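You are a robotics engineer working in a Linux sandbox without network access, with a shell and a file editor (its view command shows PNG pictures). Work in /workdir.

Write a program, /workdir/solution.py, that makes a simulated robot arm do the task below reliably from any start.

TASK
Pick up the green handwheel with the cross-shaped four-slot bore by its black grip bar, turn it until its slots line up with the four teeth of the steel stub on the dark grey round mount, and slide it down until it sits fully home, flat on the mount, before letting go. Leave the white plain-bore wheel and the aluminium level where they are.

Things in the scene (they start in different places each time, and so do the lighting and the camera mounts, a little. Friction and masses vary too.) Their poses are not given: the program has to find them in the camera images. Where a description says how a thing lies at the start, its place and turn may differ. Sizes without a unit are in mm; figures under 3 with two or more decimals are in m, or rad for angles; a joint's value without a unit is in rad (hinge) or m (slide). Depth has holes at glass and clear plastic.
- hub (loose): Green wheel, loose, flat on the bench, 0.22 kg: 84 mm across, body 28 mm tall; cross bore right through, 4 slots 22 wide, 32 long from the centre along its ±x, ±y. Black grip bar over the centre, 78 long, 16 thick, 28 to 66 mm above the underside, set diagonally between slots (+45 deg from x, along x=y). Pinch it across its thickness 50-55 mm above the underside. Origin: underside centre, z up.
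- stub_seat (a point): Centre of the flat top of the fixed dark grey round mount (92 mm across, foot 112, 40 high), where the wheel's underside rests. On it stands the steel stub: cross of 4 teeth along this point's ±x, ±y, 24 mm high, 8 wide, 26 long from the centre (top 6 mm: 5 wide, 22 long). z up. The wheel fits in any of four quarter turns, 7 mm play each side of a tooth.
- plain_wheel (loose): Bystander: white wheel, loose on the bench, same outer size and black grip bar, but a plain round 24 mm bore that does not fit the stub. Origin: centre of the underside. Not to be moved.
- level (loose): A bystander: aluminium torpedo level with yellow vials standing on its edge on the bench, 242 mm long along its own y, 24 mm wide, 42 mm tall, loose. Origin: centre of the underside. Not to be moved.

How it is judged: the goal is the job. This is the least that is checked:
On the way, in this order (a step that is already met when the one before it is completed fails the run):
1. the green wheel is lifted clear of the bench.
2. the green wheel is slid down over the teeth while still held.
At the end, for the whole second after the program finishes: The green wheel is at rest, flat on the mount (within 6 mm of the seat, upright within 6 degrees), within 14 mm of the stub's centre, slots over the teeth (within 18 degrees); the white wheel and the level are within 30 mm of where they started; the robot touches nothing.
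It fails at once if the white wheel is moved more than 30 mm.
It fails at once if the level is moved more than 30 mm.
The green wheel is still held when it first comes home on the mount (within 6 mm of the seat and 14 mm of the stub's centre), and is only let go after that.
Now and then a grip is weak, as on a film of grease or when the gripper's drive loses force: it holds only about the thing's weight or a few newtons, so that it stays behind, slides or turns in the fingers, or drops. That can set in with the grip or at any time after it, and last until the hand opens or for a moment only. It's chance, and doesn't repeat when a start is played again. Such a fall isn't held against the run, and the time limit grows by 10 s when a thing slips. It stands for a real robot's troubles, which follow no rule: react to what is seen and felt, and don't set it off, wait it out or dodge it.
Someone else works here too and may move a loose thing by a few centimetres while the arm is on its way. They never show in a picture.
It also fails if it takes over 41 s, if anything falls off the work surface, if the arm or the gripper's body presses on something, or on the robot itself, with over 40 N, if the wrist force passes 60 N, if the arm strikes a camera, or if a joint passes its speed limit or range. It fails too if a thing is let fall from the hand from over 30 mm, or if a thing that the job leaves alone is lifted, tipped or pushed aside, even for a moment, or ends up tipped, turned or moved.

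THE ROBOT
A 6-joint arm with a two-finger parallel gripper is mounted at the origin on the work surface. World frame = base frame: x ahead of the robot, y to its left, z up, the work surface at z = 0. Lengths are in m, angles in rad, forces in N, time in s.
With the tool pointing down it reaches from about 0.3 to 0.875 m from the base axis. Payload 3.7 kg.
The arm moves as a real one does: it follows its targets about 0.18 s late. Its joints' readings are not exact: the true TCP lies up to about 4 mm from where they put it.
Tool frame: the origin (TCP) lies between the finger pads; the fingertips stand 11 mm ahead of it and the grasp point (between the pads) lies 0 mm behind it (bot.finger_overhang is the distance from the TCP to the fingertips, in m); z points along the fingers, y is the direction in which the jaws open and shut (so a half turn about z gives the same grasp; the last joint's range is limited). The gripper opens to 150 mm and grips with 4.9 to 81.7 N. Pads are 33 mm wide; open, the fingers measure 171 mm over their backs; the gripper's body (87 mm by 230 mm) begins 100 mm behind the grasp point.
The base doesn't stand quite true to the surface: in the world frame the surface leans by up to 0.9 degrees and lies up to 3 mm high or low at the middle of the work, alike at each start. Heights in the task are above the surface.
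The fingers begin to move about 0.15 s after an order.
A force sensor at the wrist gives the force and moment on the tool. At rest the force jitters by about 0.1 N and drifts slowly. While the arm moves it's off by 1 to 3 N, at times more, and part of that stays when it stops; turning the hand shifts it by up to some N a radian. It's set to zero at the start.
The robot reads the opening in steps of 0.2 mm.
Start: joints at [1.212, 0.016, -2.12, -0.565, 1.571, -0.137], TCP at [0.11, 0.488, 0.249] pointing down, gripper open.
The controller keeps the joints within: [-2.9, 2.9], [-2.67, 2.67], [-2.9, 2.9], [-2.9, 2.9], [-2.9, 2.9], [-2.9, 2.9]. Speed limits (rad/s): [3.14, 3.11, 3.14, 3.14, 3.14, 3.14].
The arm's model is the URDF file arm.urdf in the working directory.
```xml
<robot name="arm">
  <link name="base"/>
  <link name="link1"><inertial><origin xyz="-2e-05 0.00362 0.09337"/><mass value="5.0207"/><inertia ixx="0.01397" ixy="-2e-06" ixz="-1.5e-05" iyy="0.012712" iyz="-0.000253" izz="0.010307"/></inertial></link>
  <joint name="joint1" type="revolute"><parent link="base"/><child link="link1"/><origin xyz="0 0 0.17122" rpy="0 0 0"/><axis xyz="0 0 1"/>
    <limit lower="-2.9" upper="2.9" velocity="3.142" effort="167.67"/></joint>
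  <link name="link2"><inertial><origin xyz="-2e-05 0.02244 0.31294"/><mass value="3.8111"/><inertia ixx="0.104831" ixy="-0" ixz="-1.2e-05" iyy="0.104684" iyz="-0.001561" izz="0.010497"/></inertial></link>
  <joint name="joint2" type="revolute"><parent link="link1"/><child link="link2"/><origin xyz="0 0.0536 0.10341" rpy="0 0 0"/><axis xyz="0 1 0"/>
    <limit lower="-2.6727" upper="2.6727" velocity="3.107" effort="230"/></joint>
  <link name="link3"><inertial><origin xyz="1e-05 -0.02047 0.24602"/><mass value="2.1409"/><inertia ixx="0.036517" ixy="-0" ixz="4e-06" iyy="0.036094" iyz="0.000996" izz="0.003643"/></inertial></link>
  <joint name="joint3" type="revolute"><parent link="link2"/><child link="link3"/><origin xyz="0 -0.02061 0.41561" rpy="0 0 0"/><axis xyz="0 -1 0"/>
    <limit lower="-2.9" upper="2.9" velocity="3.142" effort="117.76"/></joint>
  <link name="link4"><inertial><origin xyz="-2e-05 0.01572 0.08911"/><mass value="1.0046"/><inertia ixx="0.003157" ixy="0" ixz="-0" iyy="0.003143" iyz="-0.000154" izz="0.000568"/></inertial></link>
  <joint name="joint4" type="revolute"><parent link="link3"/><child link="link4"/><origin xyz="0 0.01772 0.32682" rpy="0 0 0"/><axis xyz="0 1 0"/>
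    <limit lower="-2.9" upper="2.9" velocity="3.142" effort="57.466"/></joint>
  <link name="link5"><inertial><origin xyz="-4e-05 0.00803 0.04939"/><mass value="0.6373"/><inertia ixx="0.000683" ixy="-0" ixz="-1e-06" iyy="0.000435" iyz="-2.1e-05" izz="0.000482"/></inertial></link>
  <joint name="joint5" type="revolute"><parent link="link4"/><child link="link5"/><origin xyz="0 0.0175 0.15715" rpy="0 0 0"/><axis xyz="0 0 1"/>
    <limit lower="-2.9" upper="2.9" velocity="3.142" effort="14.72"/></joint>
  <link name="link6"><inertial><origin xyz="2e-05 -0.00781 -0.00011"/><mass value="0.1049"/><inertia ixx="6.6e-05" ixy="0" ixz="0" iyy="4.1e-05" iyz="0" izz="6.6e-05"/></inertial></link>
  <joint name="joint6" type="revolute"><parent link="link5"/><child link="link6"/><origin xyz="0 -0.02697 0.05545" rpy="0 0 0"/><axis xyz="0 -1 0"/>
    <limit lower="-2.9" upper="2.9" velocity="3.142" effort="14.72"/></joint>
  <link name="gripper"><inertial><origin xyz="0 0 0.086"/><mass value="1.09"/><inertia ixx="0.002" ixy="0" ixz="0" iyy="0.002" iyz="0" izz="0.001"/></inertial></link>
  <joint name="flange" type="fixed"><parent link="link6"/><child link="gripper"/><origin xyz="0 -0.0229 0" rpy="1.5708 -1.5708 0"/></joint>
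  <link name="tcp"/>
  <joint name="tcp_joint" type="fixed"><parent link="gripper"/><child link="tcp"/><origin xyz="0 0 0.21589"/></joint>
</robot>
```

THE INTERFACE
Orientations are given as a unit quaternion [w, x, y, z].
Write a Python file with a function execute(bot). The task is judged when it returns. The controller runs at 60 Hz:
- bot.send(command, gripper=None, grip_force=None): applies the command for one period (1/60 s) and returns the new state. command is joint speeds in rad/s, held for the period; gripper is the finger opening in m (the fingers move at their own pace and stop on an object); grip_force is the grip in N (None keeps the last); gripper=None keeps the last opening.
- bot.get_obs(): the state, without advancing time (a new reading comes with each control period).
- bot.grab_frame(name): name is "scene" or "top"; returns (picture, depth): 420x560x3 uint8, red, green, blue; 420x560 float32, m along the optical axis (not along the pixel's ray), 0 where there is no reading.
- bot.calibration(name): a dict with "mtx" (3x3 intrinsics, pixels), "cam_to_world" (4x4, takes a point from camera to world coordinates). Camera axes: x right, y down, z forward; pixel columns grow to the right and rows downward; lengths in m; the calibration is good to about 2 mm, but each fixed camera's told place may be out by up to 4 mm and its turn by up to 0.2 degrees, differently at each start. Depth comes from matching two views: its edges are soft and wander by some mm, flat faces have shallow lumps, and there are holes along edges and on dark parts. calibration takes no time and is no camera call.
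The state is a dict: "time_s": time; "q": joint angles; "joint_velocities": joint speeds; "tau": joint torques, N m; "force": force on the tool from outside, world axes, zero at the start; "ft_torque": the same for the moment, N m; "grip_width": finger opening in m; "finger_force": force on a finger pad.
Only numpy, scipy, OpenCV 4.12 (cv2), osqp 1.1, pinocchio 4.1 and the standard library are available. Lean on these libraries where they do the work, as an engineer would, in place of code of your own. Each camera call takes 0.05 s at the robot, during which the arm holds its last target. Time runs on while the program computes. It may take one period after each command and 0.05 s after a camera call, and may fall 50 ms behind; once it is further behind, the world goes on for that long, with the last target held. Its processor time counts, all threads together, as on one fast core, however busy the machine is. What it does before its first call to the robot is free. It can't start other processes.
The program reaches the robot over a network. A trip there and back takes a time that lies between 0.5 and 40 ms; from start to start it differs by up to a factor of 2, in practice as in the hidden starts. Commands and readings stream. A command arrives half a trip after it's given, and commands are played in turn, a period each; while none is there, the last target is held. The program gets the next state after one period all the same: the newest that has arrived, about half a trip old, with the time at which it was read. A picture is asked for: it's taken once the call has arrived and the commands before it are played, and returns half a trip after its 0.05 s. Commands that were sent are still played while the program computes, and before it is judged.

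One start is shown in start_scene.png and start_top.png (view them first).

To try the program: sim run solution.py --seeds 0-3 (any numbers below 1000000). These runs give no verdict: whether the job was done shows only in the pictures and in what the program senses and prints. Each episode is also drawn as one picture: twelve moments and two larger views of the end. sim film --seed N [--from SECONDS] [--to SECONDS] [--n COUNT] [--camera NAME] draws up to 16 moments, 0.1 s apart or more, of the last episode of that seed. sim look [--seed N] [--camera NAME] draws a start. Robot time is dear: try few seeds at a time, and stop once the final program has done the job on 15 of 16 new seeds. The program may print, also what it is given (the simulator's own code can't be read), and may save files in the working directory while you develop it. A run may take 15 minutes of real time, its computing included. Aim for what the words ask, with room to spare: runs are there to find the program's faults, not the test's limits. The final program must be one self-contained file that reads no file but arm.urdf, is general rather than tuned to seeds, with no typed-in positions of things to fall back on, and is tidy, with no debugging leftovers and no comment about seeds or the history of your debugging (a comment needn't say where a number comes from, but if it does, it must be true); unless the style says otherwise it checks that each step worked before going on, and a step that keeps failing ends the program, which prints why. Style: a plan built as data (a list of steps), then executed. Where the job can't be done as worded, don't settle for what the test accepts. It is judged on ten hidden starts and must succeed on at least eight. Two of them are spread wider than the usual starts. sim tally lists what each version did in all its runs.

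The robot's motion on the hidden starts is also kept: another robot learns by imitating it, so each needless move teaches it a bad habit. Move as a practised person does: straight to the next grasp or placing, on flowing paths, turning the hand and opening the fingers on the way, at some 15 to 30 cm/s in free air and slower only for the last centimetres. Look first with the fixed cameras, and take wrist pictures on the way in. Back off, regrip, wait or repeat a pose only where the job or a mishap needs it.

```bash
cd /workdir; ls -la; sim --help; cat arm.urdf | head -5; nproc
```

View /workdir/start_scene.png

View /workdir/start_top.png

```text
total 628
drwxr-xr-x  3 agent agent   4096 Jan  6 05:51 .
drwxr-xr-x 23 root  root    4096 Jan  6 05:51 ..
-rw-r--r--  1 agent agent   3048 Jan  1  1970 arm.urdf
drwxr-xr-x  2 agent agent   4096 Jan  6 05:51 pics
-rw-r--r--  1 agent agent 332779 Jan  1  1970 start_scene.png
-rw-r--r--  1 agent agent 289652 Jan  1  1970 start_top.png
usage: sim [-h] {run,look,film,tally} ...

positional arguments:
  {run,look,film,tally}

options:
  -h, --help            show this help message and exit
<robot name="arm">
  <link name="base"/>
  <link name="link1"><inertial><origin xyz="-2e-05 0.00362 0.09337"/><mass value="5.0207"/><inertia ixx="0.01397" ixy="-2e-06" ixz="-1.5e-05" iyy="0.012712" iyz="-0.000253" izz="0.010307"/></inertial></link>
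  <joint name="joint1" type="revolute"><parent link="base"/><child link="link1"/><origin xyz="0 0 0.17122" rpy="0 0 0"/><axis xyz="0 0 1"/>
    <limit lower="-2.9" upper="2.9" velocity="3.142" effort="167.67"/></joint>
4
```

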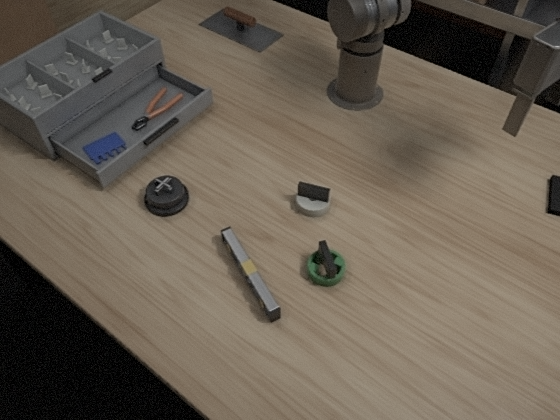

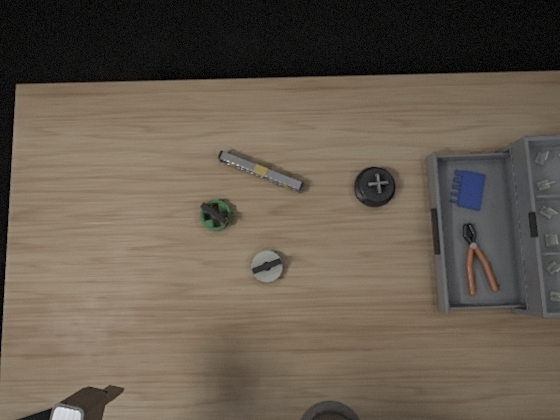

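```bash
cd /workdir; for c in run look film tally; do sim $c --help; done; ls pics; python3 -c "import cv2, pinocchio, scipy; print(cv2.__version__)"; python3 -c "import matplotlib"; sim tally
```

```text
usage: sim run [-h] [--seeds SEEDS] [--film] program

positional arguments:
  program

options:
  -h, --help     show this help message and exit
  --seeds SEEDS
  --film
usage: sim look [-h] [--seed SEED] [--camera CAMERA]

options:
  -h, --help       show this help message and exit
  --seed SEED
  --camera CAMERA
usage: sim film [-h] [--seed SEED] [--from START] [--to STOP] [--n N]
                [--camera CAMERA]

options:
  -h, --help       show this help message and exit
  --seed SEED
  --from START
  --to STOP
  --n N
  --camera CAMERA
usage: sim tally [-h] [program]

positional arguments:
  program

options:
  -h, --help  show this help message and exit
4.12.0
no runs yet
Traceback (most recent call last):
  File "<string>", line 1, in <module>
    import matplotlib
ModuleNotFoundError: No module named 'matplotlib'
```

```bash
cd /workdir; mkdir -p data; cat > cap.py <<'E'
import numpy as np, pickle, os, time
def execute(bot):
    o=bot.get_obs(); print(o, [a for a in dir(bot) if not a.startswith('_')])
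    d={'obs':o}
    for n in ('top','scene'):
        d[n]=[bot.grab_frame(n) for _ in range(3)]
        d[n+'_cal']=bot.calibration(n)
        print(n,d[n+'_cal'],bot.get_obs()['time_s'])
    k=len(os.listdir('/workdir/data'))
    pickle.dump(d,open(f'/workdir/data/cap_{time.time():.3f}_{os.getpid()}.pkl','wb'))
E
sim run cap.py --seeds 0-5; ls data pics
```

```text
seed 0: ran (1.69 s)
  peaks (forces smoothed over 0.04 s; joint_speed as a share of its limit): {'wrist_N': 0.02, 'joint_speed': 0.0}
  printed:
    {'time_s': 0.0, 'q': array([ 1.21220235,  0.01640304, -2.11962064, -0.56427238,  1.57080668,
           -0.13680742]), 'joint_velocities': array([ 6.92260999e-04, -1.36358779e-04, -8.68949938e-04, -1.07095440e-03,
           -9.81100700e-04,  6.35653980e-06]), 'tau': array([-2.39137100e-01, -1.73050821e+01,  1.82195775e+01, -4.77388734e+00,
           -2.02964440e-02,  2.34483579e-03]), 'force': array([0., 0., 0.]), 'ft_torque': array([-2.85252440e-05, -4.01359296e-04,  2.42786412e-04]), 'finger_force': 0.0, 'grip_width': 0.14991000000000002} ['Unreachable', 'calibration', 'finger_overhang', 'get_obs', 'grab_frame', 'send']
    top {'mtx': array([[442.48793728,   0.        , 275.86399874],
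           [  0.        , 442.48793728, 214.1227958 ],
           [  0.        ,   0.        ,   1.        ]]), 'cam_to_world': array([[ 0.01243121, -0.99462134,  0.10282929,  0.43187081],
           [-0.99990566, -0.01176418,  0.00709079,  0.110534  ],
           [-0.00584295, -0.10290773, -0.99467374,  1.20555026],
           [ 0.        ,  0.        ,  0.        ,  1.        ]])} 0.1833
    scene {'mtx': array([[503.18936585,   0.        , 273.14612319],
           [  0.        , 503.18936585, 210.61019257],
           [  0.        ,   0.        ,   1.        ]]), 'cam_to_world': array([[-0.63613781,  0.59493075, -0.49131059,  1.11281649],
           [ 0.7713633 ,  0.50529703, -0.38687669,  0.56340667],
           [ 0.01809295, -0.62508584, -0.78034629,  0.95204671],
           [ 0.        ,  0.        ,  0.        ,  1.        ]])} 0.3833
seed 1: ran (1.67 s)
  peaks (forces smoothed over 0.04 s; joint_speed as a share of its limit): {'wrist_N': 0.02, 'joint_speed': 0.0}
  printed:
    {'time_s': 0.0, 'q': array([ 1.21220575,  0.01640616, -2.11962539, -0.56427576,  1.57080764,
           -0.13679842]), 'joint_velocities': array([-7.22906036e-05,  4.02596779e-04, -7.05884262e-04, -6.56825971e-04,
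            1.14640776e-03,  9.71045086e-04]), 'tau': array([-2.37823891e-01, -1.73130231e+01,  1.82225747e+01, -4.77298801e+00,
           -1.36046245e-02,  5.56183806e-03]), 'force': array([0., 0., 0.]), 'ft_torque': array([0.00465198, 0.00310114, 0.00175292]), 'finger_force': 0.0, 'grip_width': 0.14991000000000002} ['Unreachable', 'calibration', 'finger_overhang', 'get_obs', 'grab_frame', 'send']
    top {'mtx': array([[442.48793728,   0.        , 275.86399874],
           [  0.        , 442.48793728, 214.1227958 ],
           [  0.        ,   0.        ,   1.        ]]), 'cam_to_world': array([[ 0.01449156, -0.99420359,  0.10653266,  0.4334857 ],
           [-0.99966776, -0.01667712, -0.01965323,  0.13054701],
           [ 0.02131597, -0.10621246, -0.99411495,  1.18911461],
           [ 0.        ,  0.        ,  0.        ,  1.        ]])} 0.1833
    scene {'mtx': array([[503.18936585,   0.        , 273.14612319],
           [  0.        , 503.18936585, 210.61019257],
           [  0.        ,   0.        ,   1.        ]]), 'cam_to_world': array([[-6.63693336e-01,  5.91755238e-01, -4.57533489e-01,
             1.09613548e+00],
           [ 7.48004518e-01,  5.24539857e-01, -4.06629044e-01,
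             5.83556474e-01],
           [-6.30316068e-04, -6.12114104e-01, -7.90769199e-01,
             9.54733834e-01],
           [ 0.00000000e+00,  0.00000000e+00,  0.00000000e+00,
             1.00000000e+00]])} 0.375
seed 2: ran (1.66 s)
  peaks (forces smoothed over 0.04 s; joint_speed as a share of its limit): {'wrist_N': 0.02, 'joint_speed': 0.0}
  printed:
    {'time_s': 0.0, 'q': array([ 1.21221033,  0.01640628, -2.1196232 , -0.56427269,  1.57080394,
           -0.13679569]), 'joint_velocities': array([-0.00021016, -0.00028769,  0.0009413 , -0.00021191,  0.00061069,
           -0.0008066 ]), 'tau': array([-2.39115345e-01, -1.73183611e+01,  1.82193408e+01, -4.77400806e+00,
           -1.97469559e-02, -4.43961739e-03]), 'force': array([0., 0., 0.]), 'ft_torque': array([-7.14132088e-05,  6.75831417e-04,  5.09640047e-04]), 'finger_force': 0.0, 'grip_width': 0.14991000000000002} ['Unreachable', 'calibration', 'finger_overhang', 'get_obs', 'grab_frame', 'send']
    top {'mtx': array([[442.48793728,   0.        , 275.86399874],
           [  0.        , 442.48793728, 214.1227958 ],
           [  0.        ,   0.        ,   1.        ]]), 'cam_to_world': array([[ 0.00222378, -0.99507297,  0.09912031,  0.42953759],
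           [-0.99935548,  0.00133993,  0.03587232,  0.10285061],
           [-0.03582839, -0.0991362 , -0.99442865,  1.18802377],
           [ 0.        ,  0.        ,  0.        ,  1.        ]])} 0.1833
    scene {'mtx': array([[503.18936585,   0.        , 273.14612319],
           [  0.        , 503.18936585, 210.61019257],
           [  0.        ,   0.        ,   1.        ]]), 'cam_to_world': array([[-0.67580138,  0.5663907 , -0.47169278,  1.08593552],
           [ 0.73664888,  0.54097379, -0.40582729,  0.58805136],
           [ 0.02531663, -0.6217306 , -0.7828219 ,  0.94904888],
           [ 0.        ,  0.        ,  0.        ,  1.        ]])} 0.3583
seed 3: ran (1.67 s)
  peaks (forces smoothed over 0.04 s; joint_speed as a share of its limit): {'wrist_N': 0.02, 'joint_speed': 0.0}
  printed:
    {'time_s': 0.0, 'q': array([ 1.21220703,  0.01640566, -2.1196266 , -0.56427308,  1.57081222,
           -0.13680021]), 'joint_velocities': array([-3.92239627e-04,  7.60105903e-04,  3.59225547e-04,  8.17488873e-06,
           -2.77640279e-04, -5.46965330e-04]), 'tau': array([-2.44183796e-01, -1.73273295e+01,  1.82179765e+01, -4.76721412e+00,
           -1.68893179e-02, -9.45891438e-04]), 'force': array([0., 0., 0.]), 'ft_torque': array([-0.00366225,  0.00057361,  0.00279182]), 'finger_force': 0.0, 'grip_width': 0.14991000000000002} ['Unreachable', 'calibration', 'finger_overhang', 'get_obs', 'grab_frame', 'send']
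    top {'mtx': array([[442.48793728,   0.        , 275.86399874],
           [  0.        , 442.48793728, 214.1227958 ],
           [  0.        ,   0.        ,   1.        ]]), 'cam_to_world': array([[ 0.01471665, -0.99795652,  0.06217885,  0.45911413],
           [-0.99982081, -0.0139466 ,  0.01280037,  0.09902597],
           [-0.01190703, -0.06235608, -0.99798294,  1.22094606],
           [ 0.        ,  0.        ,  0.        ,  1.        ]])} 0.1833
    scene {'mtx': array([[503.18936585,   0.        , 273.14612319],
           [  0.        , 503.18936585, 210.61019257],
           [  0.        ,   0.        ,   1.        ]]), 'cam_to_world': array([[-0.67262295,  0.5654638 , -0.47731443,  1.10229763],
           [ 0.73991474,  0.52285214, -0.4232633 ,  0.5873872 ],
           [ 0.0102248 , -0.63786859, -0.77007735,  0.94936504],
           [ 0.        ,  0.        ,  0.        ,  1.        ]])} 0.3667
seed 4: ran (1.67 s)
  peaks (forces smoothed over 0.04 s; joint_speed as a share of its limit): {'wrist_N': 0.02, 'joint_speed': 0.0}
  printed:
    {'time_s': 0.0, 'q': array([ 1.21220655,  0.0164063 , -2.11962416, -0.56427035,  1.57080835,
           -0.13680044]), 'joint_velocities': array([ 1.85595174e-05,  4.69507202e-04, -7.62430337e-05, -1.10431847e-03,
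           -5.69519050e-04,  2.69349497e-04]), 'tau': array([-2.40171444e-01, -1.73230597e+01,  1.82179494e+01, -4.77160658e+00,
           -2.51626786e-02, -3.39129995e-03]), 'force': array([0., 0., 0.]), 'ft_torque': array([ 0.00064965, -0.00121507,  0.00568593]), 'finger_force': 0.0, 'grip_width': 0.14991000000000002} ['Unreachable', 'calibration', 'finger_overhang', 'get_obs', 'grab_frame', 'send']
    top {'mtx': array([[442.48793728,   0.        , 275.86399874],
           [  0.        , 442.48793728, 214.1227958 ],
           [  0.        ,   0.        ,   1.        ]]), 'cam_to_world': array([[-0.02596911, -0.99445511,  0.1019051 ,  0.45008919],
           [-0.99962811,  0.0266815 ,  0.00563371,  0.10152528],
           [-0.00832145, -0.1017209 , -0.99477817,  1.21339455],
           [ 0.        ,  0.        ,  0.        ,  1.        ]])} 0.1833
    scene {'mtx': array([[503.18936585,   0.        , 273.14612319],
           [  0.        , 503.18936585, 210.61019257],
           [  0.        ,   0.        ,   1.        ]]), 'cam_to_world': array([[-0.64012948,  0.56613311, -0.51935301,  1.1259103 ],
           [ 0.76778796,  0.49528461, -0.40644165,  0.57868532],
           [ 0.02712748, -0.65892827, -0.75171646,  0.94157861],
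           [ 0.        ,  0.        ,  0.        ,  1.        ]])} 0.3667
seed 5: ran (1.68 s)
  peaks (forces smoothed over 0.04 s; joint_speed as a share of its limit): {'wrist_N': 0.02, 'joint_speed': 0.0}
  printed:
    {'time_s': 0.0, 'q': array([ 1.21220729,  0.01640269, -2.11962505, -0.56427827,  1.570809  ,
           -0.13680472]), 'joint_velocities': array([ 4.39819453e-04,  1.37453087e-03, -3.00780986e-04, -1.59760190e-03,
            2.81519852e-04, -1.10268396e-05]), 'tau': array([-2.39572444e-01, -1.73341586e+01,  1.82118839e+01, -4.76881544e+00,
           -2.67880077e-02,  2.74185988e-03]), 'force': array([0., 0., 0.]), 'ft_torque': array([-0.00547209, -0.00192459, -0.00046685]), 'finger_force': 0.0, 'grip_width': 0.14991000000000002} ['Unreachable', 'calibration', 'finger_overhang', 'get_obs', 'grab_frame', 'send']
    top {'mtx': array([[442.48793728,   0.        , 275.86399874],
           [  0.        , 442.48793728, 214.1227958 ],
           [  0.        ,   0.        ,   1.        ]]), 'cam_to_world': array([[-5.51406159e-03, -9.95678279e-01,  9.27057653e-02,
             4.36706127e-01],
           [-9.99984752e-01,  5.46250959e-03, -8.09824131e-04,
             1.10075543e-01],
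           [ 2.99918166e-04, -9.27088172e-02, -9.95693218e-01,
             1.22071711e+00],
           [ 0.00000000e+00,  0.00000000e+00,  0.00000000e+00,
             1.00000000e+00]])} 0.1833
    scene {'mtx': array([[503.18936585,   0.        , 273.14612319],
           [  0.        , 503.18936585, 210.61019257],
           [  0.        ,   0.        ,   1.        ]]), 'cam_to_world': array([[-0.66077272,  0.57067678, -0.48755248,  1.12400083],
           [ 0.75048212,  0.51313016, -0.41650213,  0.58334497],
           [ 0.01248979, -0.64111267, -0.76734513,  0.94942004],
           [ 0.        ,  0.        ,  0.        ,  1.        ]])} 0.375
6 run
data:
cap_1799214722.308_931.pkl
cap_1799214722.586_930.pkl
cap_1799214722.642_935.pkl
cap_1799214722.648_933.pkl
cap_1799214725.882_1981.pkl
cap_1799214726.206_1978.pkl

pics:
```

```bash
cd /workdir; cat > v1.py <<'E'
import pickle,glob,cv2,numpy as np
fs=sorted(glob.glob('data/cap*'))
rows=[]
for f in fs:
    d=pickle.load(open(f,'rb'))
    rows.append(np.hstack([d['top'][0][0],d['scene'][0][0]])[:,:,::-1])
cv2.imwrite('pics/all.png',np.hstack([np.vstack(rows[:3]),np.vstack(rows[3:])]))
d=pickle.load(open(fs[0],'rb'))
out=[]
for n in ('top','scene'):
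    K=d[n+'_cal']['mtx'];T=d[n+'_cal']['cam_to_world']
    r=[]
    for i in range(2):
        z=d[n][i][1]
        v,u=np.mgrid[:420,:560]
        P=np.stack([(u-K[0,2])/K[0,0]*z,(v-K[1,2])/K[1,1]*z,z],-1)@T[:3,:3].T+T[:3,3]
        im=cv2.applyColorMap(np.clip((P[...,2]+.015)/.09*255,0,255).astype(np.uint8),cv2.COLORMAP_TURBO); im[z==0]=0
        r.append(cv2.resize(im,None,fx=1.7,fy=1.7,interpolation=cv2.INTER_NEAREST))
    out.append(np.hstack(r))
cv2.imwrite('pics/h.png',np.vstack(out))
E
python3 v1.py
```

View /workdir/pics/all.png

View /workdir/pics/h.png

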